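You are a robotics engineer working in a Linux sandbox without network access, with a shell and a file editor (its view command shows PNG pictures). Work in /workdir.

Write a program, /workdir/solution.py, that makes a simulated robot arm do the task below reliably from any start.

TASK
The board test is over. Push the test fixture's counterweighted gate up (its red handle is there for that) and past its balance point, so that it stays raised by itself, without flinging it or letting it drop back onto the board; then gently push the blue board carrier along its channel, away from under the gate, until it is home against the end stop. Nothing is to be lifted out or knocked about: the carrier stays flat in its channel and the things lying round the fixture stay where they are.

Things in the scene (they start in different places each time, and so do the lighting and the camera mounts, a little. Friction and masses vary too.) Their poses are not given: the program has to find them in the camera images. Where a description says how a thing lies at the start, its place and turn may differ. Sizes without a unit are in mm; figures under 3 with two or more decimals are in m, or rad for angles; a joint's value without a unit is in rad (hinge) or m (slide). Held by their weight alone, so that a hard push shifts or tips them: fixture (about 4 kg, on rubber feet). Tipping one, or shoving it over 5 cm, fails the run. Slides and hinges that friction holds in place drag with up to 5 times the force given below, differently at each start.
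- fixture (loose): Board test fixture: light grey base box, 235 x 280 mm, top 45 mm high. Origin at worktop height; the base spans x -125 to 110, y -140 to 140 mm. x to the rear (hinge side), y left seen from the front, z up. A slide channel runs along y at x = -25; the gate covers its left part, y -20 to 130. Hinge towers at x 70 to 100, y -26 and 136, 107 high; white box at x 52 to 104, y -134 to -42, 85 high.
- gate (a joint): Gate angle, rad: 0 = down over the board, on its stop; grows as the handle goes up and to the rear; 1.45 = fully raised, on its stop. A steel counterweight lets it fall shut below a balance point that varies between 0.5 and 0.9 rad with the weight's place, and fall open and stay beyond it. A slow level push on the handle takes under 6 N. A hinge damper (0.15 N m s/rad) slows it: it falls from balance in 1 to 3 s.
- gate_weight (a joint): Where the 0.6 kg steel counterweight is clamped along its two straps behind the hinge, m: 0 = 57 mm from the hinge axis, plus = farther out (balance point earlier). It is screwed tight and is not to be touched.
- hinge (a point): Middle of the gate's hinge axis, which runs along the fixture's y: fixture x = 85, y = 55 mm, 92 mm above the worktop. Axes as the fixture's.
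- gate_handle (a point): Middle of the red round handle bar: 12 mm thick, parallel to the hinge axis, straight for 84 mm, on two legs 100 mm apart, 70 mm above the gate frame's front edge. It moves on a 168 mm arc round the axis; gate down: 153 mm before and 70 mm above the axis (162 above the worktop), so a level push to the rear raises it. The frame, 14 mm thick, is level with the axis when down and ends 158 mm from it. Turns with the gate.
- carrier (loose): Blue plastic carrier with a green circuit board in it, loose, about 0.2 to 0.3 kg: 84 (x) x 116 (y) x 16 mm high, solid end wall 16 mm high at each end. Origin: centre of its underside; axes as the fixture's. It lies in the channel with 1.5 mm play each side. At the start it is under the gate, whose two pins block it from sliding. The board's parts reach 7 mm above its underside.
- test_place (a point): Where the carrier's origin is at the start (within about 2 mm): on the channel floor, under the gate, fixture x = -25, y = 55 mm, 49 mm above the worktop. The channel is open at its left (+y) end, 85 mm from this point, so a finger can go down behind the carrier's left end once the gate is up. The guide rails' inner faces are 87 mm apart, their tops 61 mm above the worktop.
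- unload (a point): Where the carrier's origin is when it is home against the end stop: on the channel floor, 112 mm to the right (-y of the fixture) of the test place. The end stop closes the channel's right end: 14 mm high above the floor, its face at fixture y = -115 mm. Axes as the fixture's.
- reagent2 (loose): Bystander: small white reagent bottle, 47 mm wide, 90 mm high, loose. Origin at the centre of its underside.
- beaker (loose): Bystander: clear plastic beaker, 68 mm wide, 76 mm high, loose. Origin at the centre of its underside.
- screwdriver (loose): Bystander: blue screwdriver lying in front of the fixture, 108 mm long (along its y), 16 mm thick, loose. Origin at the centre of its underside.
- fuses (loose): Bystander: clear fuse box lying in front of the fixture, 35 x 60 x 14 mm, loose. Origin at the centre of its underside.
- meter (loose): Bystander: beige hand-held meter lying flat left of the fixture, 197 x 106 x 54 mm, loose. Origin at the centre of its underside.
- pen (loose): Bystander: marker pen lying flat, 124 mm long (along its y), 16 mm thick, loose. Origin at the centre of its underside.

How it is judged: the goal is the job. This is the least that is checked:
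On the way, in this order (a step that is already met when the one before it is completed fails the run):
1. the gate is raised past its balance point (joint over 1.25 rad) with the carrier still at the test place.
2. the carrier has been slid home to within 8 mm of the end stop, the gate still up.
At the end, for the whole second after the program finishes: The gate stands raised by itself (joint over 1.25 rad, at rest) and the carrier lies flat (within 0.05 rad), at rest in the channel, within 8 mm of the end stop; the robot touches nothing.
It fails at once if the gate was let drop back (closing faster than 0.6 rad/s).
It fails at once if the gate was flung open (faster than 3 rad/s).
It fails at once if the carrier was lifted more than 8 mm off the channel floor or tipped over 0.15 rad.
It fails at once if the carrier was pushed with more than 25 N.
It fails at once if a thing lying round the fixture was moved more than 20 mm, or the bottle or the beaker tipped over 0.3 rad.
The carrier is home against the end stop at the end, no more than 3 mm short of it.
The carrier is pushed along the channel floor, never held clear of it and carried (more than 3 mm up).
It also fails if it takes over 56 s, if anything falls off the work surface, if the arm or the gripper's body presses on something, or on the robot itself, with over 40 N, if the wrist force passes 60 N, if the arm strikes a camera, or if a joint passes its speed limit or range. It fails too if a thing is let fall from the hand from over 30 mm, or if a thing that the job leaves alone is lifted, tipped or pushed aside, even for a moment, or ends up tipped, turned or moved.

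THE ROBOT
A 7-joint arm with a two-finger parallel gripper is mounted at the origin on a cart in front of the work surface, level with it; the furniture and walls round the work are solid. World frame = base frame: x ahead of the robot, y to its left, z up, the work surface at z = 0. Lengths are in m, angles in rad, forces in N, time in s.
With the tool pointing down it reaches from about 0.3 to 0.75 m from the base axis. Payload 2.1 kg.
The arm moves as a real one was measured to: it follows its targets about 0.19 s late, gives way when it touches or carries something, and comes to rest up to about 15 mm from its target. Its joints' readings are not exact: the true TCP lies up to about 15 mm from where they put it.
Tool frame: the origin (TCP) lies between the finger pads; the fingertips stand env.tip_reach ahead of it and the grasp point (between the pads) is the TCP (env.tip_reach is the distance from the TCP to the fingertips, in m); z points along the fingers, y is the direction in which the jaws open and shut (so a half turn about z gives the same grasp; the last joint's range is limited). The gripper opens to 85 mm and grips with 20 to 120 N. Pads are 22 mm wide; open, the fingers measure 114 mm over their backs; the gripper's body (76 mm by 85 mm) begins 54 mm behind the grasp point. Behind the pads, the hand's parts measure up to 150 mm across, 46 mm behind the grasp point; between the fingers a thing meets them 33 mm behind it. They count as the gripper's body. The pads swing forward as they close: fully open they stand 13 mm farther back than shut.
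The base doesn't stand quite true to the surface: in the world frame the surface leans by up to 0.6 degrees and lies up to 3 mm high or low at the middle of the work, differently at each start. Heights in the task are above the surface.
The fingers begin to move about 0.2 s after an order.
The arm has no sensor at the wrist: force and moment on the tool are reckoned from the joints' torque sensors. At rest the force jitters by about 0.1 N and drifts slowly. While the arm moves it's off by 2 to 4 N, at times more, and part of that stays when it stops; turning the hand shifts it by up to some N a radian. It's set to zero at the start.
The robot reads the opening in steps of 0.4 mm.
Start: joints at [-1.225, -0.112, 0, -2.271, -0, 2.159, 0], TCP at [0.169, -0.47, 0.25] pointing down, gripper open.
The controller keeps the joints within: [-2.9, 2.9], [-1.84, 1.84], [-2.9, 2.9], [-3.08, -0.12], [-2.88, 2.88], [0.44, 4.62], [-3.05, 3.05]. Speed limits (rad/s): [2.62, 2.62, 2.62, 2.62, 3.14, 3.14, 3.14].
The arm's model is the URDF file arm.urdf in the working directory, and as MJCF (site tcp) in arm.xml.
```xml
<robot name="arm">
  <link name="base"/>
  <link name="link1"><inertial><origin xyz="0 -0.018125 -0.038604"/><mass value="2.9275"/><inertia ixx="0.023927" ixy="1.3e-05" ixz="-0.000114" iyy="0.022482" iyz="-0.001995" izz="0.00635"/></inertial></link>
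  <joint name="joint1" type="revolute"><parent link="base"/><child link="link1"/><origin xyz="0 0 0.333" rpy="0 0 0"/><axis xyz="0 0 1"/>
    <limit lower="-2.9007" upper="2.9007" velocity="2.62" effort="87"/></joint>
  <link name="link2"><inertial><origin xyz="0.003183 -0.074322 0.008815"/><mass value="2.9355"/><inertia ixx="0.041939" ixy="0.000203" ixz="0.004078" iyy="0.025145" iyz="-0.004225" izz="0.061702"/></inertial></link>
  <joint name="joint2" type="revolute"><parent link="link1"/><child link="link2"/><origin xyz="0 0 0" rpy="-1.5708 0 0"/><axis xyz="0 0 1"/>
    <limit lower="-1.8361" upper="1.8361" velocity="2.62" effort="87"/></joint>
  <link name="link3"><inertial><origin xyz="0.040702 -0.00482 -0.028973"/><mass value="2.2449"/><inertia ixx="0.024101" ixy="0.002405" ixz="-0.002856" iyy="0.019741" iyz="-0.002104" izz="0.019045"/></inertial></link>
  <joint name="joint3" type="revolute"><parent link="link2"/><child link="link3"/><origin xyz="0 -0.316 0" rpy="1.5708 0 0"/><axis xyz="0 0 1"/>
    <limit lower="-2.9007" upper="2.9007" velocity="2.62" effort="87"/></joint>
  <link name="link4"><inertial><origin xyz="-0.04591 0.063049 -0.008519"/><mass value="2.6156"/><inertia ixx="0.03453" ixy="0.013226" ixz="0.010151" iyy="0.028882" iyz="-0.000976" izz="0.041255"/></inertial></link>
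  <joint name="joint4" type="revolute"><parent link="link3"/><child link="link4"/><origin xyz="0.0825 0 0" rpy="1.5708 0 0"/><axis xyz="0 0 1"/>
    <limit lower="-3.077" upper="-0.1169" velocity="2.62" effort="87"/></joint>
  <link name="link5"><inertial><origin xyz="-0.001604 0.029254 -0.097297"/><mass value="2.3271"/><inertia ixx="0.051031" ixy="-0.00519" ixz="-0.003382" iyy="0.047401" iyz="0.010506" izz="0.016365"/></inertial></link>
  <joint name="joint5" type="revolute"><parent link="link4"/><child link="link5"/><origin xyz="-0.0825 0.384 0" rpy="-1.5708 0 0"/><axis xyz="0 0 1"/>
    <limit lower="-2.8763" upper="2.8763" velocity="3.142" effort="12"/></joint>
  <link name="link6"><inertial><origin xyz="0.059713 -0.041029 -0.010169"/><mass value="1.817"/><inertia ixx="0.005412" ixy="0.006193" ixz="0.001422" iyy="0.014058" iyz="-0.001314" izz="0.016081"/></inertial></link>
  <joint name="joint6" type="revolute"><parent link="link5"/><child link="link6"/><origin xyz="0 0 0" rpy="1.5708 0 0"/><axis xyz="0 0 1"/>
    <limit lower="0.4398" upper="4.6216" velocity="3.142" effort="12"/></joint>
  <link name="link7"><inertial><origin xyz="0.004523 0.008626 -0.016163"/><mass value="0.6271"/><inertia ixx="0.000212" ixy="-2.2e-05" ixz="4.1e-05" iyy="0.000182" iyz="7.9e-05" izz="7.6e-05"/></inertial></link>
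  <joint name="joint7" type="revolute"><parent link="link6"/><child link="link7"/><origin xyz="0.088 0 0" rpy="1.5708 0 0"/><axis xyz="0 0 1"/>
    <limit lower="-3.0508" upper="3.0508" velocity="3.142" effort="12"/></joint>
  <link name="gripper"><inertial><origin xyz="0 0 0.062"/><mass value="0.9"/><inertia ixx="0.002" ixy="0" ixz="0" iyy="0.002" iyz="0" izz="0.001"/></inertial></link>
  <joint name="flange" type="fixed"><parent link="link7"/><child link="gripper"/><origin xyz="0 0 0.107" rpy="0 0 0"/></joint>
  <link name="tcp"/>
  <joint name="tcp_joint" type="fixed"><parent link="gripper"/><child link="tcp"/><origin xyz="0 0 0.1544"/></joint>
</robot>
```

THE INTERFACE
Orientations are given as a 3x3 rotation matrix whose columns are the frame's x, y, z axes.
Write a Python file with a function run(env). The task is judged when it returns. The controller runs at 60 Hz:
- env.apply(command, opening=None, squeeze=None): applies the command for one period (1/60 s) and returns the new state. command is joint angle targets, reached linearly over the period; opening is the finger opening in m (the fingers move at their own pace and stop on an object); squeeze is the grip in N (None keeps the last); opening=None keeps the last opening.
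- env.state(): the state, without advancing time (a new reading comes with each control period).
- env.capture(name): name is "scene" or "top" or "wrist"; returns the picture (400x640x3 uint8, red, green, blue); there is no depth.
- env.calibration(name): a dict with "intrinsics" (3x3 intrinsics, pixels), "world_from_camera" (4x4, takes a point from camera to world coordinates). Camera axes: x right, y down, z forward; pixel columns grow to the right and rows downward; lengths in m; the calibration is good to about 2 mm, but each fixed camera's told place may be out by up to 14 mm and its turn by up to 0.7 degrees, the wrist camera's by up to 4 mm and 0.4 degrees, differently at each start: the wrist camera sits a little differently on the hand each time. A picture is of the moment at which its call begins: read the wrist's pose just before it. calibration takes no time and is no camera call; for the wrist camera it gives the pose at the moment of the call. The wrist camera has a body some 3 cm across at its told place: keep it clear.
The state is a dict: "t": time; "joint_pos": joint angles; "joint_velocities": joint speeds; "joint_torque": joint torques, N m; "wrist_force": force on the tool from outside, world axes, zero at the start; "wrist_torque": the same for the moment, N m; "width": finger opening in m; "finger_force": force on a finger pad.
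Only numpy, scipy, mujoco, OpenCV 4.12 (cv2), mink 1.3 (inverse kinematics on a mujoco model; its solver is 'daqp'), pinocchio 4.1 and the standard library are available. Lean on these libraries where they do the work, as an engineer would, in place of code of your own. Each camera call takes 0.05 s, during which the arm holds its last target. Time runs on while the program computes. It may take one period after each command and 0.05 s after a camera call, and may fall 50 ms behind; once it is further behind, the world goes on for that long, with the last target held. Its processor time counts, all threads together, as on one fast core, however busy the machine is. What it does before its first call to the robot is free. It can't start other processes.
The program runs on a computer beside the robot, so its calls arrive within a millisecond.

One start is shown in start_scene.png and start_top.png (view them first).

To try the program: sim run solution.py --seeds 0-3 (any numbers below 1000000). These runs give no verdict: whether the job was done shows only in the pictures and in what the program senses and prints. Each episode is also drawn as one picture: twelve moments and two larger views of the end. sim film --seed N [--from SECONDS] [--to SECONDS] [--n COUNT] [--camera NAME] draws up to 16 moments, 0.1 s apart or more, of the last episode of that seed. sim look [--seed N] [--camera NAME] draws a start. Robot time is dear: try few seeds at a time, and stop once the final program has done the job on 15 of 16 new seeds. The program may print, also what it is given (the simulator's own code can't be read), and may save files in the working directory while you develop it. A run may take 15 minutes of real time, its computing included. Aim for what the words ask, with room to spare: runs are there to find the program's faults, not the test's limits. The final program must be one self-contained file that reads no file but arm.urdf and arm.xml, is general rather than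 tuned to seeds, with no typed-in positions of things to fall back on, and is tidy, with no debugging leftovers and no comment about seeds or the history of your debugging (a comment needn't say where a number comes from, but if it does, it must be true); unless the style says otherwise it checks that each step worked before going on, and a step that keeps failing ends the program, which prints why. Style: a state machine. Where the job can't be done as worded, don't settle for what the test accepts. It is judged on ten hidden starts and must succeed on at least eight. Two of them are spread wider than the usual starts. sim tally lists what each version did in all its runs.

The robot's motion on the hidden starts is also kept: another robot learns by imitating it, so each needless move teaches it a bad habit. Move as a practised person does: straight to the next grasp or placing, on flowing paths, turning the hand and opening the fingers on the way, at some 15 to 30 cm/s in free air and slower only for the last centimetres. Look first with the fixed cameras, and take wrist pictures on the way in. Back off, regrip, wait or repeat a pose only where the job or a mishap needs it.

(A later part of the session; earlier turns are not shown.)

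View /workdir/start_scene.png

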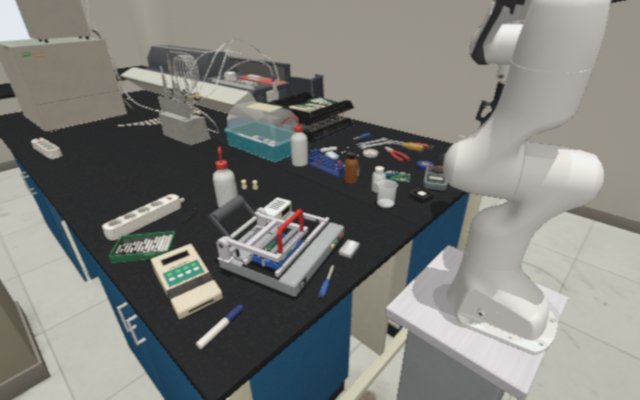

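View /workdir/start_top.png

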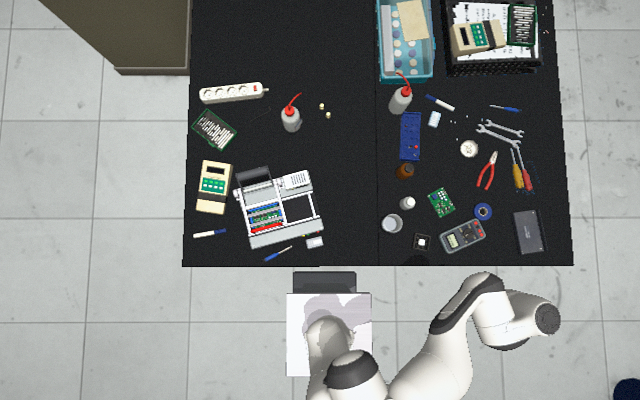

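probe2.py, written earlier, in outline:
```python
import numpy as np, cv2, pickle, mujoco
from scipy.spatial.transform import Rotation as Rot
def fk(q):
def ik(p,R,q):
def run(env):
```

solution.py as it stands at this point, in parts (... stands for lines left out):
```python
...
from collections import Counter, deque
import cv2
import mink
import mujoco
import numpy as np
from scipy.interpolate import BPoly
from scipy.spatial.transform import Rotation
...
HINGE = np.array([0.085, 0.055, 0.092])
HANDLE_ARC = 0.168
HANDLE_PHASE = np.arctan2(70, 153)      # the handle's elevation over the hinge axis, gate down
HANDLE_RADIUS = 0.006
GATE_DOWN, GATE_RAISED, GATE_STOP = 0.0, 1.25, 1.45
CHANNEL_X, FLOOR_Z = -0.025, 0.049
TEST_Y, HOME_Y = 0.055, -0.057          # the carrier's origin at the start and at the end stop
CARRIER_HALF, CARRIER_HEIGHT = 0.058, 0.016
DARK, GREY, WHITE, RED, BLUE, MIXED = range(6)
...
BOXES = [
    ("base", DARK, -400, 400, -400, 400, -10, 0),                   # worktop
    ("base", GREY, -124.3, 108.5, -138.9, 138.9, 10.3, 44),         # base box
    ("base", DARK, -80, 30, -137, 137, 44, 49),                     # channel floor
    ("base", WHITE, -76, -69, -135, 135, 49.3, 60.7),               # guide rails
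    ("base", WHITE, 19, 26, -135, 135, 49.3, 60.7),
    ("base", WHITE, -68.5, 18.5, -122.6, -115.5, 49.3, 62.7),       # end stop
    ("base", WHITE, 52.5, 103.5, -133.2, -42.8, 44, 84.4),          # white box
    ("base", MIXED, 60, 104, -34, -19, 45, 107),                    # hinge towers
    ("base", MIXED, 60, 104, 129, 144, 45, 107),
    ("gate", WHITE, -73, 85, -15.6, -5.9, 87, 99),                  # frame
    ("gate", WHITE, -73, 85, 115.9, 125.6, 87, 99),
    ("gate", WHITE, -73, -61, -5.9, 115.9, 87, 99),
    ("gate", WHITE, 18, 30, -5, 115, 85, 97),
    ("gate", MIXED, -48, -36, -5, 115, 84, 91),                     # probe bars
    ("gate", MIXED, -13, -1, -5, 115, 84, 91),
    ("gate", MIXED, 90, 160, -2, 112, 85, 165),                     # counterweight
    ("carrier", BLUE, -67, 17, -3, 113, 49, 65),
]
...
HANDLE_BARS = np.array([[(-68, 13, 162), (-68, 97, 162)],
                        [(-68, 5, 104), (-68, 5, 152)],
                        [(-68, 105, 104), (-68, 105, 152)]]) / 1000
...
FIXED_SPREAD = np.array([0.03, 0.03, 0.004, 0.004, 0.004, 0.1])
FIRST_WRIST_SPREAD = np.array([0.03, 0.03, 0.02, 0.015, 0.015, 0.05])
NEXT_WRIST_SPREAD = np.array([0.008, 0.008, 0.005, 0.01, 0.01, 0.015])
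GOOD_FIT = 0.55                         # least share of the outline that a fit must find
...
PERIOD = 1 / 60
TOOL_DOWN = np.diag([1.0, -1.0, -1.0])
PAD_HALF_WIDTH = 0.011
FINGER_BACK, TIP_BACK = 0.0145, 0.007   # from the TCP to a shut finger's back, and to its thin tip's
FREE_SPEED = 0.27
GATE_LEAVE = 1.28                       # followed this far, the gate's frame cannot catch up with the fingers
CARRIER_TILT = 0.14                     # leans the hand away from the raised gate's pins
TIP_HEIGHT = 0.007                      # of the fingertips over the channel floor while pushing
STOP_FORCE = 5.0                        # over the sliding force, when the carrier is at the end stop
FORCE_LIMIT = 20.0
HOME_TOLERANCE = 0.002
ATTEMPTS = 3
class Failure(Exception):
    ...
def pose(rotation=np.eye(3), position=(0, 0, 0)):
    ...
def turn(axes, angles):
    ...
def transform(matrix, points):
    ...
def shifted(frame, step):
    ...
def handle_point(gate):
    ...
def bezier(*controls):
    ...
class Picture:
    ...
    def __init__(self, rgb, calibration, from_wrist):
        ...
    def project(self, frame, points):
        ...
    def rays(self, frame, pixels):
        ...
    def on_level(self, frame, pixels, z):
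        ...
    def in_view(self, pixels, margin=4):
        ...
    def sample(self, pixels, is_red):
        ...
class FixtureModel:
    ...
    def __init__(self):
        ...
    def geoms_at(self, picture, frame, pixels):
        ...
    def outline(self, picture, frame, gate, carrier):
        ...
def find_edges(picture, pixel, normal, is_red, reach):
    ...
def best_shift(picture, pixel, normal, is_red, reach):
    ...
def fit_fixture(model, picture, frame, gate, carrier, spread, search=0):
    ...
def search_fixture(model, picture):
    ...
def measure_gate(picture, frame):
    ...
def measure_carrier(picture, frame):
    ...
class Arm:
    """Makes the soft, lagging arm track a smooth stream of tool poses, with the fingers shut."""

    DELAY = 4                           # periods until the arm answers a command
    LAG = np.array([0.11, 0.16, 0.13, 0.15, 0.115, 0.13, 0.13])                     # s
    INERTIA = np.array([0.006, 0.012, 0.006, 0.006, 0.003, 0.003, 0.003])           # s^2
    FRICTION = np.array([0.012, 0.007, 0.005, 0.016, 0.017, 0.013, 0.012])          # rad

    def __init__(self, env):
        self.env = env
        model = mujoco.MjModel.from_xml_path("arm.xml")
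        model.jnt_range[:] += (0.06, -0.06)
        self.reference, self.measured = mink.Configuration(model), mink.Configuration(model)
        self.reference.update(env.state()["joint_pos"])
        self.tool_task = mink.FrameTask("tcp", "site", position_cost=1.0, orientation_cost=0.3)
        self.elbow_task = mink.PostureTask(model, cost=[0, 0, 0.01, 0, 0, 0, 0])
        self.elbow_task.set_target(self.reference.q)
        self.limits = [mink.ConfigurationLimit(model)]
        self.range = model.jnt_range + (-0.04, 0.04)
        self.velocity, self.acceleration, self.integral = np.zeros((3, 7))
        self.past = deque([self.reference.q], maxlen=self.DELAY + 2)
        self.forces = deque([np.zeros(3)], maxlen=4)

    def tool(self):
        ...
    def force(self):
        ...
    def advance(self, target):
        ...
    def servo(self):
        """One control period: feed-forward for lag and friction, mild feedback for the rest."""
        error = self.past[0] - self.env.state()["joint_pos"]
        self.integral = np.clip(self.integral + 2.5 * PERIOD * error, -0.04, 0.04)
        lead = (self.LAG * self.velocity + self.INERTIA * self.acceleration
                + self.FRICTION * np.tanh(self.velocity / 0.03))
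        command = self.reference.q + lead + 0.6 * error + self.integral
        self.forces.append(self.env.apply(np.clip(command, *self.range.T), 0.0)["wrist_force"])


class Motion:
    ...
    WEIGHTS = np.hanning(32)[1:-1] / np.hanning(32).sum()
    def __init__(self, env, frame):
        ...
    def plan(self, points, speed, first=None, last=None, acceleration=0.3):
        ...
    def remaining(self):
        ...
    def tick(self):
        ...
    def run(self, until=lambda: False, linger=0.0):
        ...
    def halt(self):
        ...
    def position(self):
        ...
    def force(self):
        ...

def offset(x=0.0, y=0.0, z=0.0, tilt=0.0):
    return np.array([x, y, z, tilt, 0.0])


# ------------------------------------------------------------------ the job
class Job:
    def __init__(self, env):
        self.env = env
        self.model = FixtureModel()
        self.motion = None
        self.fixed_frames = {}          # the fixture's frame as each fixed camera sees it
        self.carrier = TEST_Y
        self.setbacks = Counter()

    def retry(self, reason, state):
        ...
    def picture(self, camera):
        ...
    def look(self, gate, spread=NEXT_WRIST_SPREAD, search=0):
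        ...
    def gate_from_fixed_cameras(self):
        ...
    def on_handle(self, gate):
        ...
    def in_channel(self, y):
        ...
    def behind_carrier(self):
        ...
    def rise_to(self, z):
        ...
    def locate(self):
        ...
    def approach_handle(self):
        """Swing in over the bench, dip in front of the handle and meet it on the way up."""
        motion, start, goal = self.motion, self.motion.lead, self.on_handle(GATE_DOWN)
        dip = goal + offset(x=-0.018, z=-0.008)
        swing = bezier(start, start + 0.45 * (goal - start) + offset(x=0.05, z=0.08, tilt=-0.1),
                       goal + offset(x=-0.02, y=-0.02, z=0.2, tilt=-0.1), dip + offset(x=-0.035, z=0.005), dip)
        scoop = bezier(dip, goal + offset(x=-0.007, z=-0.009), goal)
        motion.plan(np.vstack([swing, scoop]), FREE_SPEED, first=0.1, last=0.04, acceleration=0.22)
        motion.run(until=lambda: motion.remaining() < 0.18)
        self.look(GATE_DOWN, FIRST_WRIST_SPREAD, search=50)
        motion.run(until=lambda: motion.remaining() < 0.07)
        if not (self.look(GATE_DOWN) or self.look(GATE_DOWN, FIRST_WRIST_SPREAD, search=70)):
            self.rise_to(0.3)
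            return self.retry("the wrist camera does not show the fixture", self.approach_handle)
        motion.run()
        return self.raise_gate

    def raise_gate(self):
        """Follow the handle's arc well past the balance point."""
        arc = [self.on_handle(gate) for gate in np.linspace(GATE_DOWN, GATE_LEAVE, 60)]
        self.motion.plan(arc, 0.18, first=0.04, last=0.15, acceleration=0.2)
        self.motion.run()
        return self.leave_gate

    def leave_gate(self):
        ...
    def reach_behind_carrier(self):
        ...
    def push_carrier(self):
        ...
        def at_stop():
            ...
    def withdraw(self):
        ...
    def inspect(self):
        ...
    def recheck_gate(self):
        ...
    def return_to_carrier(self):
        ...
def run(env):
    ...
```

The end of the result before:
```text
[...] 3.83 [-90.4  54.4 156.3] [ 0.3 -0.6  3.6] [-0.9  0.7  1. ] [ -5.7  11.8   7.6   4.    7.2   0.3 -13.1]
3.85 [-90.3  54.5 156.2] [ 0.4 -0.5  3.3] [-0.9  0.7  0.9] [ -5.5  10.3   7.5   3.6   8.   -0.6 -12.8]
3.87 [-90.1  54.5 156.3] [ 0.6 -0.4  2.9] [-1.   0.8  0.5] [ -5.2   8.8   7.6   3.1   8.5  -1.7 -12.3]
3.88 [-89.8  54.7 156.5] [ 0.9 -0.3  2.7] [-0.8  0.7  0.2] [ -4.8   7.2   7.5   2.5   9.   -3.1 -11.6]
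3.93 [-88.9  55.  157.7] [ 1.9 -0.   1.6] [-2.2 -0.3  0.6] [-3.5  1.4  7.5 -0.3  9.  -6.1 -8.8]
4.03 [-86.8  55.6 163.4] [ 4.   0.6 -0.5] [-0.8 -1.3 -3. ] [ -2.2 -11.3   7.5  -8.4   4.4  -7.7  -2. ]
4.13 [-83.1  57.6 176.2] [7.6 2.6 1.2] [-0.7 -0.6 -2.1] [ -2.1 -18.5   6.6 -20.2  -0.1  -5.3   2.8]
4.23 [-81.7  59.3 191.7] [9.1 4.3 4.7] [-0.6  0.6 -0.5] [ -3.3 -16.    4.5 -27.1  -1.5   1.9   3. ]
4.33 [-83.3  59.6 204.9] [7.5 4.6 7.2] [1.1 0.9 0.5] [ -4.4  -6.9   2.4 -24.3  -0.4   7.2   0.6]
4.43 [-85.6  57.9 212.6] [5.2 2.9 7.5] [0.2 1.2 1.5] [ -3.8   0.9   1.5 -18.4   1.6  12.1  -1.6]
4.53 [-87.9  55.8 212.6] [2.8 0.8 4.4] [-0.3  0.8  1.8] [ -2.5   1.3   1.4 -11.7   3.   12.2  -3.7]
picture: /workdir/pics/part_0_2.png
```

```bash
cd /workdir; cat > an3.py <<'E'
import pickle,numpy as np
from scipy.signal import savgol_filter as sg
from probe2 import *
np.set_printoptions(precision=2,suppress=True,linewidth=200)
o,yaw,log,pics=pickle.load(open('data/p2.pkl','rb'))
t=np.array([l[1]['t'] for l in log])
C=np.array([l[0] for l in log]);Q=np.array([l[1]['joint_pos'] for l in log]);TQ=np.array([l[1]['joint_torque'] for l in log])
V=sg(Q,7,3,deriv=1,delta=1/60,axis=0);A=sg(Q,11,3,deriv=2,delta=1/60,axis=0)
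rows=[];Js=[];ID=[]
for i in range(len(Q)):
    fk(Q[i]);J=np.zeros((6,7));mujoco.mj_jacSite(m,d,J[:3],J[3:],0);Jf=np.zeros((6,7));mujoco.mj_jacBody(m,d,Jf[:3],Jf[3:],m.body('gripper').id);Js.append((J,Jf))
    m.opt.gravity[:]=0;m.opt.disableflags|=1;d.qvel[:]=V[i];d.qacc[:]=A[i];mujoco.mj_inverse(m,d);ID.append(d.qfrc_inverse.copy())
for w in (0,1):
 for dl in (0,1,2,3,4,5):
    X=[];Y=[]
    for i in range(6,len(Q)):
        J=Js[i][w];e=C[i-dl]-Q[i];P=J[:3].T@J[:3];R=J[3:].T@J[3:]
        x=np.c_[np.diag(e),P@e,R@e,-np.diag(V[i]),-P@V[i],-R@V[i],-np.diag(np.sign(V[i])),np.eye(7)]
        k=abs(V[i])>.015; X.append(x[k]);Y.append(ID[i][k])
    X=np.vstack(X);Y=np.concatenate(Y)
    K=np.array([40,30,50,25,35,25,10,750,15]) 
    b=np.linalg.lstsq(X,Y,rcond=None)[0]; print(w,dl,'free',(X@b-Y).std().round(3),b[:9],b[9:18],b[18:25])
    for K in ([40,30,50,25,35,25,10,750,15],[40,30,50,25,35,25,10,400,15]):
      y=Y-X[:,:9]@K; b=np.linalg.lstsq(X[:,9:],y,rcond=None)[0]; print('    fix',K[7],(X[:,9:]@b-y).std().round(3),b[:9],b[9:16],b[16:])
E
python an3.py
```

```text
0 0 free 0.199 [ 25.43  23.14  28.77   8.12  17.18  13.04   4.47 190.83   3.76] [ 5.13  4.72  4.63  2.9   2.43  1.34  0.7  28.51  1.15] [0.29 0.55 0.29 0.41 0.56 0.56 0.22]
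    fix 750 1.306 [  8.82   8.66   2.98   6.21   4.79   1.47   1.95 120.38   2.67] [0.11 0.61 1.59 2.12 1.44 1.64 0.36] [-1.39  1.72 -0.47 -1.97  0.01 -0.53  0.04]
    fix 400 0.599 [ 8.51  7.24  6.38  6.55  5.02  2.74  1.78 60.03  3.16] [0.32 0.68 0.9  1.24 1.21 1.19 0.46] [-0.7   0.97 -0.08 -1.16  0.05 -0.3  -0.01]
0 1 free 0.197 [ 30.38  26.69  32.13   9.2   22.77  18.04   5.24 215.53   3.86] [ 5.64  5.37  4.93  3.16  3.1   1.94  0.79 28.84  1.07] [0.36 0.59 0.31 0.45 0.67 0.68 0.22]
    fix 750 1.113 [  8.21   8.32   3.48   6.15   4.49   1.23   1.9  108.95   2.23] [0.14 0.62 1.37 1.96 1.37 1.62 0.31] [-1.36  1.67 -0.56 -1.88 -0.03 -0.52  0.07]
    fix 400 0.48 [ 7.92  6.99  6.37  6.34  4.67  2.48  1.7  53.95  2.77] [0.33 0.66 0.78 1.14 1.16 1.17 0.42] [-0.69  0.95 -0.14 -1.1   0.02 -0.29  0.01]
0 2 free 0.198 [ 35.61  31.51  36.35  10.28  31.84  25.98   6.26 246.15   3.81] [ 6.06  6.21  5.24  3.43  4.11  2.83  0.9  29.02  0.98] [0.43 0.65 0.34 0.49 0.85 0.85 0.23]
    fix 750 0.944 [ 7.57  7.97  3.86  6.04  4.16  0.96  1.82 97.42  1.8 ] [0.16 0.63 1.17 1.83 1.31 1.59 0.27] [-1.35  1.63 -0.65 -1.8  -0.06 -0.51  0.09]
    fix 400 0.384 [ 7.31  6.72  6.28  6.11  4.28  2.2   1.61 47.82  2.4 ] [0.34 0.65 0.67 1.06 1.12 1.14 0.39] [-0.68  0.93 -0.19 -1.06  0.   -0.28  0.03]
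0 3 free 0.202 [ 40.04  38.31  41.67  11.09  47.57  38.31   7.81 284.66   3.7 ] [ 6.24  7.32  5.57  3.7   5.69  4.06  1.05 28.89  0.92] [0.49 0.75 0.37 0.54 1.16 1.11 0.25]
    fix 750 0.805 [ 6.92  7.62  4.12  5.88  3.78  0.67  1.74 85.8   1.39] [0.19 0.64 0.99 1.71 1.26 1.57 0.23] [-1.33  1.6  -0.73 -1.73 -0.09 -0.49  0.11]
    fix 400 0.32 [ 6.68  6.44  6.12  5.83  3.86  1.9   1.51 41.65  2.03] [0.35 0.63 0.58 0.99 1.08 1.12 0.36] [-0.68  0.91 -0.25 -1.02 -0.02 -0.27  0.04]
0 4 free 0.213 [ 42.26  48.21  49.12  11.35  75.53  54.87  10.6  329.98   3.73] [ 6.1   8.82  5.98  3.96  8.17  5.37  1.3  27.72  0.94] [0.53 0.88 0.43 0.59 1.73 1.45 0.31]
    fix 750 0.699 [ 6.25  7.28  4.28  5.66  3.36  0.36  1.64 74.09  1.  ] [0.22 0.64 0.83 1.6  1.21 1.55 0.2 ] [-1.33  1.57 -0.8  -1.66 -0.11 -0.48  0.13]
    fix 400 0.296 [ 6.04  6.14  5.88  5.53  3.4   1.57  1.39 35.44  1.68] [0.36 0.62 0.49 0.93 1.05 1.11 0.34] [-0.68  0.89 -0.29 -0.98 -0.04 -0.26  0.06]
0 5 free 0.241 [ 41.29  61.39  59.69  11.06 111.73  68.82  14.6  371.64   4.04] [ 5.66 10.67  6.59  4.21 10.55  5.81  1.6  24.24  1.03] [0.53 1.05 0.49 0.61 2.45 1.75 0.39]
    fix 750 0.629 [ 5.57  6.94  4.33  5.39  2.91  0.03  1.52 62.31  0.63] [0.24 0.64 0.68 1.52 1.17 1.54 0.17] [-1.32  1.54 -0.87 -1.6  -0.13 -0.47  0.14]
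    fix 400 0.311 [ 5.38  5.82  5.56  5.19  2.92  1.22  1.27 29.2   1.33] [0.37 0.6  0.41 0.88 1.03 1.1  0.31] [-0.68  0.88 -0.33 -0.94 -0.05 -0.26  0.07]
1 0 free 0.114 [ 15.57  13.31  23.3    8.2    8.13   5.88   5.01 230.11  10.85] [ 3.16  3.29  3.29  2.97  0.96  0.57  0.82 35.11  2.39] [0.28 0.58 0.42 0.4  0.33 0.26 0.32]
    fix 750 1.188 [  7.95  10.41   3.31   7.11   5.5    3.26   1.8  119.54   3.09] [0.78 1.22 1.87 1.99 1.   0.76 0.45] [-0.71  1.91  0.22 -1.59  0.03 -0.22  0.  ]
    fix 400 0.542 [ 8.04  8.25  6.92  7.14  5.41  3.7   1.67 59.47  3.45] [0.7  1.02 1.05 1.16 0.98 0.71 0.52] [-0.31  1.08  0.29 -0.93  0.07 -0.12 -0.04]
1 1 free 0.093 [ 19.47  14.99  26.64   9.99  10.68   8.24   5.98 262.88  12.72] [ 3.65  3.89  3.76  3.36  1.27  0.9   0.95 36.04  2.45] [0.35 0.61 0.45 0.44 0.39 0.32 0.34]
    fix 750 0.958 [  7.36  10.29   4.     7.01   5.18   3.04   1.76 108.45   2.6 ] [0.79 1.19 1.64 1.81 0.96 0.74 0.39] [-0.67  1.87  0.13 -1.5   0.02 -0.22  0.03]
    fix 400 0.39 [ 7.46  8.12  7.01  6.92  5.05  3.45  1.6  53.58  3.04] [0.7  0.98 0.92 1.05 0.94 0.68 0.48] [-0.29  1.06  0.23 -0.88  0.06 -0.12 -0.01]
1 2 free 0.07 [ 24.83  17.65  31.31  12.47  14.99  12.04   7.02 301.74  14.31] [ 4.25  4.7   4.38  3.85  1.78  1.38  1.07 36.66  2.41] [0.43 0.66 0.48 0.5  0.49 0.4  0.36]
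    fix 750 0.747 [ 6.75 10.15  4.52  6.86  4.83  2.8   1.7  97.21  2.14] [0.8  1.17 1.42 1.65 0.92 0.73 0.34] [-0.64  1.83  0.05 -1.43  0.02 -0.21  0.05]
    fix 400 0.25 [ 6.85  7.96  7.    6.65  4.65  3.18  1.52 47.63  2.64] [0.7  0.94 0.81 0.96 0.92 0.66 0.44] [-0.28  1.04  0.17 -0.84  0.05 -0.11  0.  ]
1 3 free 0.049 [ 32.    21.82  38.    16.32  22.25  17.74   7.81 347.84  15.27] [ 4.94  5.8   5.23  4.55  2.56  2.    1.12 36.79  2.21] [0.55 0.74 0.52 0.6  0.63 0.51 0.36]
    fix 750 0.56 [ 6.12  9.98  4.89  6.65  4.44  2.53  1.63 85.85  1.7 ] [0.81 1.14 1.22 1.51 0.89 0.71 0.29] [-0.61  1.79 -0.03 -1.36  0.01 -0.21  0.08]
    fix 400 0.125 [ 6.24  7.77  6.88  6.36  4.22  2.89  1.43 41.61  2.26] [0.7  0.91 0.7  0.88 0.89 0.65 0.41] [-0.27  1.02  0.12 -0.8   0.04 -0.11  0.02]
1 4 free 0.051 [ 40.93  28.15  47.61  22.84  32.98  24.93   7.5  402.59  15.18] [ 5.66  7.26  6.33  5.61  3.55  2.6   0.99 36.18  1.84] [0.7  0.85 0.59 0.77 0.84 0.63 0.33]
    fix 750 0.402 [ 5.47  9.8   5.12  6.39  4.01  2.23  1.54 74.37  1.28] [0.82 1.11 1.04 1.4  0.87 0.7  0.25] [-0.59  1.76 -0.1  -1.3   0.01 -0.2   0.1 ]
    fix 400 0.052 [ 5.6   7.56  6.68  6.02  3.76  2.57  1.32 35.53  1.89] [0.7  0.88 0.6  0.81 0.88 0.64 0.38] [-0.26  1.    0.08 -0.77  0.03 -0.1   0.04]
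1 5 free 0.092 [ 50.62  36.79  60.21  33.1   39.08  31.31   4.22 469.06  13.91] [ 6.25  9.08  7.55  7.02  3.77  2.87  0.53 34.82  1.27] [0.87 0.98 0.69 1.03 0.93 0.74 0.23]
    fix 750 0.288 [ 4.8   9.59  5.21  6.07  3.55  1.92  1.43 62.78  0.88] [0.83 1.09 0.88 1.3  0.85 0.69 0.22] [-0.57  1.73 -0.16 -1.24  0.01 -0.2   0.12]
    fix 400 0.126 [ 4.96  7.32  6.38  5.66  3.27  2.23  1.2  29.4   1.53] [0.7  0.85 0.52 0.76 0.86 0.63 0.35] [-0.26  0.99  0.04 -0.73  0.03 -0.1   0.05]
```

```bash
cd /workdir; python - <<'E'
s=open('solution.py').read()
a=s.index('    DELAY = 4 ');b=s.index('    def __init__(self, env):\n        self.env = env\n        model = mujoco')
s=s[:a]+'''    # The arm's response, fitted to its recorded motion: springs and dampers at the joints and at the
    # flange, friction in the joints, and a delay in periods.
    JOINT_STIFFNESS, FLANGE_STIFFNESS = np.diag([40, 30, 50, 25, 35, 25, 10]), np.diag([400] * 3 + [15] * 3)
    JOINT_DAMPING, FLANGE_DAMPING = np.diag([5.8, 7.6, 6.7, 6.1, 3.9, 2.7, 1.35]), np.diag([37] * 3 + [2] * 3)
    FRICTION = np.array([0.6, 0.75, 0.5, 0.7, 0.75, 0.55, 0.32])
    DELAY = 4

'''+s[b:]
s=s.replace('''        model.jnt_range[:] += (0.06, -0.06)
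''','''        model.jnt_range[:] += (0.06, -0.06)
        model.opt.disableflags |= mujoco.mjtDisableBit.mjDSBL_GRAVITY | mujoco.mjtDisableBit.mjDSBL_CONSTRAINT
        self.model, self.data = model, mujoco.MjData(model)
''').replace("maxlen=self.DELAY + 2","maxlen=self.DELAY + 1")
a=s.index('        """One control period: feed-forward');b=s.index('        self.forces.append(self.env.apply')
s=s[:a]+'''        """One control period: lead the arm by what its reference motion takes, and correct the rest."""
        self.data.qpos[:], self.data.qvel[:], self.data.qacc[:] = self.reference.q, self.velocity, self.acceleration
        mujoco.mj_inverse(self.model, self.data)
        jacobian = np.zeros((6, 7))
        mujoco.mj_jacBody(self.model, self.data, jacobian[:3], jacobian[3:], self.model.body("gripper").id)
        stiffness = self.JOINT_STIFFNESS + jacobian.T @ self.FLANGE_STIFFNESS @ jacobian
        damping = self.JOINT_DAMPING + jacobian.T @ self.FLANGE_DAMPING @ jacobian
        torque = self.data.qfrc_inverse + damping @ self.velocity + self.FRICTION * np.tanh(self.velocity / 0.02)
        error = self.past[0] - self.env.state()["joint_pos"]
        self.integral = np.clip(self.integral + 2.5 * PERIOD * error, -0.04, 0.04)
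        command = self.reference.q + np.linalg.solve(stiffness, torque) + 0.6 * error + self.integral
'''+s[b:]
s=s.replace('''        dip = goal + offset(x=-0.018, z=-0.008)
''','''        dip = goal + offset(x=-0.027, z=-0.016)
''').replace('goal + offset(x=-0.02, y=-0.02, z=0.2, tilt=-0.1), dip + offset(x=-0.035, z=0.005), dip)','goal + offset(x=-0.03, y=-0.01, z=0.2, tilt=-0.1), dip + offset(x=-0.03, z=0.008), dip)').replace("goal + offset(x=-0.007, z=-0.009), goal)","goal + offset(x=-0.016, z=-0.019), goal)")
s=s.replace('''        motion.plan(np.vstack([swing, scoop]), FREE_SPEED, first=0.1, last=0.04, acceleration=0.22)
        motion.run(until=lambda: motion.remaining() < 0.18)''','''        motion.plan(swing, FREE_SPEED, first=0.1, last=0.07, acceleration=0.25)
        motion.run(until=lambda: motion.remaining() < 0.17)''').replace("motion.remaining() < 0.07","motion.remaining() < 0.05")
s=s.replace('''        scoop = bezier(dip, goal + offset(x=-0.016, z=-0.019), goal)
''','').replace('''        motion.run()
        return self.raise_gate''','''        motion.run()
        motion.plan(bezier(dip, goal + offset(x=-0.016, z=-0.019), goal), 0.07, last=0.04, acceleration=0.1)
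        motion.run()
        return self.raise_gate''')
open('solution.py','w').write(s)
E
cat > pl.py <<'E'
import pickle,numpy as np,sys,glob,os
np.set_printoptions(precision=1,suppress=True,linewidth=200)
f=sorted(glob.glob('data/r*'),key=os.path.getmtime)[int(sys.argv[1])]
log,pics=pickle.load(open(f,'rb'));a,b,n=float(sys.argv[2]),float(sys.argv[3]),int(sys.argv[4])
for i,l in enumerate(log):
  if i%n==0 and a<l[0]<b: print('%.2f'%l[0],l[7][:5],l[1]*1e3,(l[1]-log[max(0,i-3)][2][:3])*1e3,l[3],l[5]*1e3)
E
(cat solution.py; echo TOUCH=1; cat wrap.py) > dev.py; sim run dev.py --seeds 2; python pl.py -1 0 13 6
```

```text
seed 2: ran (17.05 s, 0.05 s of it while the program computed)
  peaks (forces smoothed over 0.04 s; joint_speed as a share of its limit): {'wrist_N': 7.59, 'joint_speed': 0.31}
  printed:
    fit 2.47 [-128.2 -110.9  275. ] 0.88 [530.1  31.6   6.7] [  -3.5  -21.7 -237.6] d [ 15.8 -12.6   6.7]
    fit 2.98 [-127.5   14.8  220. ] 0.89 [530.6  38.1   6.6] [  11.4  -18.4 -232.2] d [-1.   6.5 -0.1]
    measure_gate 1.4375; fit 6.95 [-25.3 135.2 198.1] 1.0 [529.   37.9   6.2] [  11.3   -5.4 -235.1] d [-1.5 -0.6 -0.3]
    measure_carrier 0.0551; stop at [-26.1   9.3  76.7]
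    fit 11.85 [-38.   20.3 201.9] 0.86 [528.9  34.9   6. ] [  19.6  -15.4 -232.6] d [ 0.7 -2.9 -0.2]
    measure_carrier -0.0559; measure_gate 1.4375; Done: gate at 1.44 rad, carrier 1.1 mm from the end stop.
    approach [-0.4 -2.2 -0.1] raise_ga [-4.1  1.8  0.3] leave_ga [ 1.  -0.6 -1.2] reach_be [1.3 0.2 1.4] push_car [ 1.2  6.3 -1.9] withdraw [ 1.6  7.4 -2.1] 
    true tip height in push 8.2
seed 2 drawn, picture: /workdir/pics/film_18_2.png
1 run
0.17 appro [-219.6 -584.   249.7] [-0. -0.  0.] [-0.  -0.1 -0. ] [ 0.  0.  0.  0. -0. -0.  0.]
0.27 appro [-219.6 -584.   249.7] [-0.  -0.1 -0. ] [ 0.  -0.3 -0.1] [ 0.  -0.1 -0.  -0.   0.   0.   0. ]
0.37 appro [-219.6 -583.7  249.4] [-0.5 -0.8 -0.5] [ 0.3 -0.6 -0. ] [ 1.1 -1.6 -0.  -0.9 -0.   0.1  0.1]
0.47 appro [-218.7 -580.4  248.3] [-1.2 -1.9 -2.2] [ 0.  -1.   0.2] [ 2.4 -6.1 -0.  -2.2 -0.   0.4  0.8]
0.57 appro [-215.5 -571.8  248.1] [-1.3 -2.3 -3.6] [-0.4 -1.9 -0.3] [ 1.6 -9.1 -0.  -2.7  0.   1.1  2.4]
0.67 appro [-210.1 -558.4  250. ] [-0.5 -1.7 -3.4] [ 0.5 -0.5 -1. ] [-1.3 -7.6  0.  -1.7 -0.   1.7  2.6]
0.77 appro [-204.  -542.1  253.6] [ 0.2 -0.9 -1.9] [ 0.5 -1.4 -0.5] [-4.2 -2.7  0.   0.2 -0.1  1.8  0.2]
0.87 appro [-198.3 -524.   257.5] [ 0.1 -0.8 -0.5] [-0.2 -1.3 -0.1] [-5.1  2.6  0.   2.6 -0.2  1.1 -0.9]
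0.97 appro [-192.7 -504.   260.7] [-0.6 -1.1 -0.1] [-0.  -1.2  0.2] [-4.3  6.   0.   5.2 -0.3 -0.6 -0.3]
1.07 appro [-186.5 -481.6  263.3] [-1.  -1.5 -0.6] [ 0.2 -1.3  0.4] [-3.9  7.2  0.1  7.6 -0.7 -3.4  0.5]
1.17 appro [-179.8 -456.7  265.9] [-0.9 -1.3 -1.3] [ 0.3 -1.4  0.1] [-4.9  7.   0.1  8.9 -1.3 -4.5  0.4]
1.27 appro [-173.  -430.3  268.9] [-0.6 -0.5 -1.5] [ 0.1 -0.1 -0.4] [-6.9  6.8  0.1  8.7 -2.3 -3.4 -0.5]
1.37 appro [-166.6 -403.6  272.4] [-0.2  0.  -1.1] [ 0.6 -0.4 -0.2] [-8.4  7.1  0.1  7.7 -3.8 -2.  -1.1]
1.47 appro [-161.1 -377.4  275.8] [-0.3  0.  -0.6] [ 0.6 -1.  -0.5] [-8.6  7.7  0.1  6.8 -4.  -0.9 -1.1]
1.57 appro [-156.3 -351.5  278.7] [-0.7 -0.5 -0.3] [ 0.3 -0.5  0.4] [-8.4  8.1  0.1  6.3 -1.8 -0.2 -1.8]
1.67 appro [-151.9 -325.3  280.9] [-1.  -0.8 -0.2] [-0.4 -0.6 -0.1] [-8.6  8.2  0.1  6.2 -0.1 -0.3 -2.7]
1.77 appro [-147.4 -298.7  282.6] [-0.9 -0.8 -0.3] [ 0.  -0.4 -0.6] [-9.5  7.8  0.1  6.3  0.6 -1.4 -3.6]
1.87 appro [-143.6 -271.8  283.8] [-0.9 -0.5 -0.4] [ 0.3 -0.5 -0.9] [-10.6   7.1   0.2   5.9   0.8  -1.   -4.5]
1.97 appro [-140.5 -244.9  284.6] [-1.4 -0.3 -0.2] [ 0.1  0.4 -0.2] [-11.3   6.4   0.2   4.6   1.    1.8  -5.2]
2.07 appro [-137.3 -218.1  284.9] [-1.4 -0.4  0.2] [ 0.6 -0.4 -0.2] [-11.6   5.9   0.2   3.6   1.2   2.1  -5.6]
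2.17 appro [-134.4 -191.4  284.3] [-1.2 -0.4  0.4] [ 0.1 -0.6  0.3] [-11.8   5.1   0.2   3.1   1.3   0.9  -5.9]
2.27 appro [-131.9 -164.5  282.5] [-1.1 -0.4  0.5] [-0.3  0.4  0.2] [-12.2   4.    0.2   2.8   1.5  -0.2  -6.3]
2.37 appro [-130.  -137.6  279.5] [-1.1 -0.3  0.5] [ 0.5 -0.   0.2] [-12.5   3.3   0.2   2.9   1.8  -1.1  -6.7]
2.52 appro [-137.1  -87.   268.1] [-9.8 23.8 -6.4] [ 0.2  0.6 -0.1] [-12.2  -0.8   0.2   1.2   1.8  -2.3  -7.1]
2.62 appro [-135.9  -63.   261.7] [-10.2   8.8  -3. ] [ 0.1 -0.8  0.5] [-7.1 -1.6  0.1 -0.2  0.7 -0.4 -3.5]
2.72 appro [-133.6  -38.   253.5] [-8.5  8.6 -2. ] [ 0.3 -0.   1.2] [-9.5 -3.3  0.  -0.   2.5 -5.1 -5. ]
2.82 appro [-131.3  -15.1  242.8] [-6.5  7.6 -1.1] [-0.3  0.3  0.2] [-13.2  -5.4   0.    0.4   4.   -8.1  -8.3]
2.92 appro [-128.8    4.   229.7] [-4.1  5.4 -0.5] [0.1 1.2 0.1] [-12.7  -7.4   0.    0.7   5.   -9.9  -9.1]
3.07 appro [-126.4   23.2  206.6] [-1.9 -0.7 -0.8] [-0.2  0.4  0.2] [-7.4 -7.9 -0.   0.1  1.7 -6.3 -4.2]
3.17 appro [-124.5   34.5  192. ] [-0.4 -1.4  0.2] [-0.   0.7  0.7] [-4.4 -6.3 -0.  -0.1  3.9 -7.8 -3.6]
3.27 appro [-123.3   44.1  176.8] [-0.3 -0.3 -0. ] [ 0.1 -0.   0.4] [ -4.1  -7.2  -0.    0.4   9.2 -11.2  -8.4]
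3.37 appro [-122.5   50.9  162.4] [-1.4  1.  -1. ] [ 0.4  0.6 -0.1] [ -4.6  -8.7  -0.1   1.3   9.5 -12.3 -10.3]
3.47 appro [-120.7   54.9  150.3] [-2.7  1.8 -2.1] [-0.7  0.5 -0.3] [ -4.8  -9.1  -0.1   2.4   8.5 -11.9 -10.4]
3.57 appro [-115.9   56.1  142.6] [-2.4  1.7 -2.3] [-0.7  0.6 -0.2] [ -2.7  -8.9  -0.1   1.3   9.2 -10.1 -10. ]
3.67 appro [-108.8   56.   140. ] [-1.1  1.  -1.8] [-0.5  0.2 -0.7] [-0.1 -7.6 -0.1 -1.2  8.1 -6.9 -8.5]
3.77 appro [-101.3   56.1  141.9] [ 0.2  1.1 -0.8] [-0.9  0.3 -0.2] [ 1.  -5.3 -0.2 -3.   8.6 -5.9 -8.9]
3.87 appro [-95.5  56.2 145.6] [ 0.3  1.2 -0. ] [-0.4  0.6  0.2] [-0.1 -2.2 -0.2 -2.8  4.6 -3.1 -5.1]
3.97 raise [-91.1  56.4 149.2] [-0.2  1.4 -0.2] [-0.1  0.3  0.2] [-1.9 -1.5 -0.2 -2.5  0.8 -0.6 -2.1]
4.07 raise [-87.7  56.4 152.2] [-0.7  1.4 -1.1] [-1.2  0.4  0.2] [-2.6 -2.9 -0.3 -2.  -0.2 -0.1 -1.8]
4.17 raise [-86.9  56.3 154.4] [-2.9  1.3 -3. ] [-2.1  1.  -0.6] [-2.3 -2.7 -2.3  2.8 -0.1 -1.6 -3.3]
4.27 raise [-85.   56.3 158.4] [-3.7  1.3 -3.7] [-2.6  1.8 -0.9] [-2.4 -2.2 -2.4  5.3 -0.5 -3.6 -3.4]
4.37 raise [-81.5  56.1 165.1] [-3.5  1.1 -3.1] [-2.2  1.6 -0.8] [-2.3 -0.4 -2.4  4.5 -2.7 -1.4 -1.2]
4.47 raise [-76.2  56.  174.2] [-2.7  1.  -1.7] [-2.9  1.7 -0.8] [-1.6  2.  -2.4  2.  -5.2  2.3  2. ]
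4.57 raise [-69.6  55.8 184.2] [-2.1  0.8 -0.6] [-1.2  0.3 -0.4] [-0.8  2.9 -2.4 -1.1 -5.9  6.4  3.5]
4.67 raise [-61.6  55.4 194.7] [-1.8  0.4 -0.3] [-1.6  0.6 -0.8] [ 0.6  2.8 -2.4 -2.5 -5.9  7.2  4.7]
4.77 raise [-51.6  55.  205.9] [-1.7 -0.   0.1] [-1.   0.8 -1.6] [ 2.2  3.4 -2.4 -2.5 -5.7  6.3  5.8]
4.87 raise [-39.5  54.6 217.1] [-1.7 -0.4  0.1] [-1.   0.2 -0.8] [ 3.5  2.4 -2.4 -3.5 -5.4  6.6  6.5]
4.97 raise [-25.4  54.2 227.8] [-1.4 -0.8  0.3] [-1.4  0.  -1. ] [ 4.7  0.8 -2.4 -5.6 -4.8  8.1  6.8]
5.07 raise [ -9.7  53.9 237.5] [-0.9 -1.1  0.6] [-1.1 -0.3 -0.5] [ 5.8 -1.  -2.4 -7.9 -3.8  8.6  6.8]
5.17 raise [  7.1  53.9 245.6] [-0.3 -1.1  1.1] [-1.1 -0.3 -0.2] [ 6.1 -2.6 -2.4 -9.8 -3.1  8.1  6.5]
5.27 raise [ 24.2  54.5 251.9] [-0.1 -0.5  1.5] [-0.6 -0.3 -0.1] [  5.4  -3.8  -2.4 -11.2  -2.9   7.1   5.8]
5.37 raise [ 41.7  55.2 256.3] [0.  0.2 1.8] [-1.1  0.5  0.3] [  4.4  -4.7  -2.3 -12.2  -2.7   6.5   4.9]
5.47 leave [ 59.5  55.6 258.7] [0.2 0.6 2. ] [-0.4  0.1  0.2] [  3.7  -5.8  -2.2 -13.1  -2.5   6.    4.3]
5.57 leave [ 76.8  55.6 259.2] [0.7 0.5 1.4] [-0.   0.6  0.3] [  3.6  -7.6  -2.  -14.3  -2.3   6.    4.3]
5.67 leave [ 91.9  55.5 260.2] [ 1.6 -0.1 -0.4] [ 0.6  0.1 -0.4] [  3.9 -10.2  -1.6 -15.2  -2.    5.4   4.6]
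5.77 leave [102.4  56.7 266.3] [ 2.8 -0.9 -2.2] [ 1.  -0.6 -1.2] [  4.  -11.6  -1.1 -15.2  -1.    4.5   4.3]
5.87 leave [105.8  60.6 279.6] [ 3.8 -1.4 -2. ] [ 1.1 -0.6 -0.8] [  3.9 -10.1  -1.1 -15.2  -0.7   5.5   6.1]
6.02 reach [ 94.9  73.2 304.5] [-1.4  4.3  8.1] [ 1.3 -0.3 -0.6] [  1.3  -5.1  -1.1 -16.   -4.2   9.9   5.6]
6.12 reach [ 79.7  83.2 316.8] [4.4 0.3 3.8] [0.6 0.3 1.1] [  0.1  -2.5  -0.8 -15.9  -5.1  11.5   4.9]
6.22 reach [ 59.5  93.  320.5] [ 2.7 -0.1  3.9] [1.  0.2 1.2] [-1.2  1.4 -0.7 -8.7 -3.  10.4  1.3]
6.32 reach [ 38.3 103.2 315.7] [0.6 0.1 2.7] [ 0.1 -0.1  0.9] [-3.5  5.  -0.6  1.8 -1.1  4.2 -2.4]
6.42 reach [ 19.2 112.3 304.1] [-1.1  0.4  1.4] [-0.6  0.9  0.9] [-5.   6.3 -0.7  9.3 -0.3 -2.  -4.4]
6.52 reach [  4.3 119.4 288. ] [-1.6  0.3  0.6] [-1.1  0.4  0.5] [-4.4  5.2 -0.7 11.9 -0.2 -5.8 -4.3]
6.62 reach [ -6.5 124.6 269.2] [-1.2 -0.3  0.6] [-0.6  0.6  0.1] [-2.6  3.2 -0.5 11.  -0.3 -7.5 -3. ]
6.72 reach [-14.6 128.3 249.4] [-0.9 -0.9  1.5] [-0.2  0.4 -0.3] [-1.   3.5 -0.2 10.2 -0.4 -7.5 -1.5]
6.82 reach [-20.3 131.6 228.2] [-0.8 -0.8  2.3] [-0.   0.3  0.2] [-0.6  3.2 -0.1  8.6 -0.4 -7.1 -1. ]
6.97 reach [-27.2 136.1 194.2] [-3.8  1.4 -9.4] [-0.2  0.4  0. ] [-1.3  0.5 -0.1  6.6  0.1 -7.5 -1.6]
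7.07 reach [-28.9 137.5 172.2] [-2.3  0.7  2. ] [-0.9  0.  -0.4] [-1.4 -0.4 -0.1  4.2 -0.5 -4.2 -0.8]
7.17 reach [-28.9 138.3 151.2] [-1.3  0.7  1.5] [-0.1  0.4  0.5] [-1.1 -1.8  0.3  3.6  0.4 -6.8 -1.2]
7.27 reach [-28.9 138.7 131.3] [-1.   0.6 -0. ] [-0.6 -0.   0.1] [-2.2 -4.6  1.5  3.1  0.7 -8.5 -1.5]
7.37 reach [-28.9 139.1 114.4] [-1.   0.7 -1.1] [-0.3  1.2 -0.8] [-3.3 -6.8  2.   1.7 -0.3 -7.9 -1. ]
7.47 reach [-28.8 139.1 100.8] [-1.   0.7 -1.4] [-0.2  0.6 -0.6] [-3.4 -6.6  2.   1.3 -0.8 -7.  -0.6]
7.57 push_ [-28.5 139.   90.5] [-0.8  0.5 -0.9] [-0.4 -0.1 -0.2] [-3.1 -4.7  2.   1.3 -0.  -5.7 -0.8]
7.67 push_ [-28.3 138.6  83. ] [-0.6  0.3 -0.5] [-0.3  0.2 -0.9] [-2.8 -2.8  2.   1.4  0.4 -4.4 -0.9]
7.77 push_ [-27.8 137.7  78.2] [-0.2  0.6 -0.4] [-0.1  0.8 -0.4] [-2.6 -2.3  2.   0.  -0.2 -2.5 -0.3]
7.87 push_ [-27.3 135.   76.3] [ 0.4  0.9 -0.4] [-0.1  0.8 -0.1] [-2.1 -2.3  2.  -1.5 -1.2 -1.1 -2.7]
7.97 push_ [-26.8 130.2  75.3] [ 0.9  0.9 -1. ] [0.3 0.4 0.2] [-1.2 -4.   2.  -2.7 -0.7 -1.3 -3.2]
8.07 push_ [-26.7 123.7  74.7] [ 1.   0.6 -1.7] [0.1 1.9 0.2] [-0.3 -5.3  2.  -2.5  0.5 -2.5 -2.2]
8.17 push_ [-26.5 117.2  74.7] [ 1.1  1.5 -1.6] [-0.1  1.5 -0.2] [-1.2 -5.7  2.  -2.4  2.1 -4.9 -2.7]
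8.27 push_ [-27.  109.   74.8] [ 0.6  1.9 -1.5] [-0.8  1.5 -0.3] [-2.1 -5.   2.  -1.9  4.  -3.9 -3.9]
8.37 push_ [-27.4  99.1  75. ] [ 0.3  1.4 -1.4] [ 0.1  1.5 -0.3] [-1.6 -3.6  2.  -0.6  5.9 -3.  -4.2]
8.47 push_ [-27.4  88.4  75.3] [ 0.3  0.6 -1.1] [ 0.7  1.2 -0.9] [-0.1 -2.1  2.   0.8  4.7 -2.7 -2.2]
8.57 push_ [-27.3  77.7  75.6] [ 0.3 -0.1 -0.7] [-0.5  1.  -0.7] [ 1.2 -0.8  2.   1.7  2.7 -2.6  0.4]
8.67 push_ [-27.4  67.6  75.9] [ 0.3 -0.3 -0.5] [ 0.3  0.8 -0. ] [ 1.5  0.   2.   2.1  1.6 -2.3  1.6]
8.77 push_ [-27.6  58.2  76. ] [ 0.1 -0.1 -0.4] [ 0.2  0.9 -1.1] [ 1.   0.4  2.   2.2  1.1 -2.   1.7]
8.87 push_ [-27.8  49.4  75.9] [-0.1 -0.1 -0.4] [-0.2  1.6  0.3] [ 0.4  0.5  2.   2.4  0.8 -1.8  1.6]
8.97 push_ [-27.8  41.6  76. ] [-0.2 -0.2 -0.4] [ 0.1  1.6 -1. ] [ 0.3  0.5  2.   2.2  0.6 -1.6  1.7]
9.07 push_ [-27.8  34.9  76. ] [-0.1 -0.4 -0.4] [-0.7  1.2 -0.6] [ 0.4  0.4  2.   1.9  0.7 -1.2  1.8]
9.17 push_ [-27.7  29.4  76. ] [-0.  -0.7 -0.3] [ 0.1  0.1 -0.5] [ 0.5  0.3  2.   1.5  1.1 -0.7  1.6]
9.27 push_ [-27.7  25.2  76. ] [-0.  -0.8 -0.3] [ 0.3  1.2 -0.9] [0.4 0.2 2.  1.  1.8 0.2 1.1]
9.37 push_ [-27.7  22.3  76. ] [-0.1 -0.8 -0.3] [-0.3  1.5  0.1] [-0.1 -0.2  2.   0.2  3.   1.4 -0. ]
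9.47 push_ [-27.6  20.2  76. ] [ 0.  -0.5 -0.3] [-0.3  0.7  0.2] [-0.7 -0.8  2.  -1.   4.   2.7 -1.3]
9.57 push_ [-27.5  18.3  76. ] [ 0.2 -0.2 -0.3] [-0.9  0.4  0.2] [-1.2 -1.4  2.  -1.9  3.9  3.  -1.7]
9.67 push_ [-27.3  16.2  76. ] [ 0.3 -0.2 -0.3] [-0.   1.9  0.8] [-1.1 -1.6  2.  -2.   2.9  2.5 -1.1]
9.77 push_ [-27.3  13.8  76. ] [ 0.3 -0.3 -0.3] [-0.1  1.7  0.1] [-0.7 -1.4  1.9 -1.6  2.1  1.9 -0.2]
9.87 push_ [-27.4  11.4  76. ] [ 0.3 -0.5 -0.3] [-0.3  1.7 -0.7] [-0.1 -1.   1.7 -1.1  1.7  1.5  0.3]
9.97 push_ [-27.   10.4  76.3] [ 0.7  0.7 -0. ] [ 0.2  2.1 -1.7] [-0.4 -1.4  0.2 -1.5  0.5 -1.2  0.1]
10.07 push_ [-26.8  10.1  76.4] [0.8 2.6 0.1] [ 0.6  3.4 -1.5] [-2.  -2.4 -1.4 -2.7 -0.7 -2.6 -1.2]
10.17 push_ [-26.5   9.7  76.5] [1.2 4.4 0.1] [ 1.5  4.3 -2.3] [-3.6 -3.9 -2.7 -4.3 -1.7 -4.3 -2.4]
10.27 push_ [-26.1   9.3  76.7] [1.6 6.2 0.3] [ 1.2  6.3 -1.9] [-4.9 -5.  -4.3 -5.9 -3.2 -5.6 -3.3]
10.37 withd [-26.2   9.3  76.8] [1.5 7.3 0.5] [ 1.6  7.1 -2. ] [-5.8 -5.1 -6.1 -6.4 -4.5 -6.2 -3.8]
10.47 withd [-26.2   9.4  76.8] [1.4 6.9 0.4] [ 1.6  5.9 -1.8] [-5.1 -5.  -6.3 -6.  -4.7 -6.5 -3.1]
10.57 withd [-26.2   9.4  76.9] [ 1.4  4.8 -0.1] [ 1.3  5.5 -1.9] [-1.8 -4.9 -6.3 -4.1 -5.5 -8.5  1. ]
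10.67 withd [-26.9   9.9  77.7] [ 0.8  0.8 -1.9] [ 1.7  4.2 -1.8] [ 4.7 -4.8 -6.3 -0.3 -6.6 -9.4  6.7]
10.77 withd [-29.5   9.2  82.2] [-1.6 -5.4 -3.7] [ 0.2  0.1 -1.4] [12.2 -1.  -4.6  5.2 -5.9 -0.2 10.9]
10.87 withd [-30.2  10.5  93.5] [-1.8 -8.2 -3.2] [-0.3 -0.8 -1.7] [15.1  5.2 -2.2  8.8 -2.   3.6 11.5]
10.97 withd [-30.7  14.5 110.3] [-1.4 -6.7 -1.1] [ 0.5  0.2 -1.1] [12.1 11.5 -1.7  9.3  1.   5.5 10.1]
11.07 withd [-32.4  18.6 128.9] [-1.9 -3.5  0.8] [ 0.2  0.7 -0.1] [ 6.1 16.2 -1.7  8.6  0.1  8.2  6.2]
11.17 withd [-34.6  20.9 147. ] [-2.6 -1.5  1.3] [-0.2  1.1 -0.3] [ 2.  17.5 -1.7  8.  -0.4  9.9  1.1]
11.27 withd [-36.1  20.8 163.7] [-2.6 -1.5  0.9] [-0.4  0.8  0.3] [ 2.  15.7 -1.7  7.3  0.7  9.4 -3.1]
11.37 withd [-37.   20.  178.3] [-1.9 -2.2  0.2] [-0.5 -0.4 -0.2] [ 3.7 12.2 -1.7  5.9  1.4  7.8 -3.2]
11.47 withd [-37.6  19.5 190.4] [-1.2 -2.6  0.2] [-0.1 -0.3  0.3] [ 4.9  8.9 -1.7  3.9  1.6  6.7 -2.2]
11.57 withd [-37.8  19.6 198.6] [-0.5 -2.4  0.9] [-0.6  0.6  0. ] [ 4.9  6.8 -1.7  2.   3.   6.  -3.2]
11.67 withd [-37.9  20.1 201.8] [-0.4 -2.   1. ] [0.2 0.4 0.2] [ 4.2  5.  -1.7  1.6  3.7  4.1 -3.8]
11.77 withd [-38.   20.3 201.9] [-0.4 -1.8  0.6] [ 1.  -0.2 -0.1] [ 3.8  3.6 -1.7  2.1  3.9  2.1 -3.9]
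11.97 touch [-38.1  20.3 201.9] [-0.5 -1.8  1.1] [0.9 0.1 0.5] [ 3.7  4.2 -1.7  2.   3.8  2.9 -3.8]
12.07 touch [-37.7  20.9 200.5] [-0.5 -1.7  3.1] [ 1.1 -0.2  0.5] [ 3.5  6.5 -1.7  0.7  3.1  6.2 -2.5]
12.17 touch [-36.6  22.9 193.1] [-0.3 -0.9  4.5] [-0.1  0.4  0.9] [ 2.5  6.3 -1.7 -0.5  0.9  6.   1.3]
12.27 touch [-35.5  25.6 178.5] [-0.6  0.   3.1] [0.2 0.3 1.1] [ 0.8  2.1 -1.2  0.4 -2.9  1.2  5.5]
12.37 touch [-34.4  28.2 160.8] [-1.   0.6  0.1] [-0.1  0.6  0.1] [-0.4 -4.6 -0.7  1.2 -7.  -4.4  6.9]
12.47 touch [-32.5  30.  144.5] [-0.7  0.4 -1.4] [-0.1  0.2 -0.3] [-0.3 -9.1 -0.4  0.2 -6.5 -6.7  5.9]
12.57 touch [-30.8  31.5 130. ] [-0.5 -0.1 -1.1] [0.  0.1 0.1] [ 0.4 -8.4 -0.3  0.4 -4.2 -7.2  4.3]
12.67 touch [-29.4  32.9 116.6] [-0.5 -0.4 -0. ] [-0.5 -0.3  0.6] [ 0.9 -4.9 -0.3  1.6 -2.6 -6.3  3.2]
12.77 touch [-28.4  34.  103.9] [-0.4 -0.5  0.7] [ 0.2  0.7 -0.3] [ 1.  -2.2 -0.3  2.2 -1.8 -5.1  2.5]
12.87 touch [-28.3  34.7  92.5] [-0.6 -0.3  0.5] [-0.3 -0.2  0.5] [ 0.5 -1.4 -0.2  2.7 -1.5 -4.8  1.9]
12.97 touch [-28.5  35.   83.4] [-0.8  0.  -0.3] [ 0.1  0.4 -0. ] [-0.4 -1.9  0.1  2.7 -1.2 -4.8  1.2]
```

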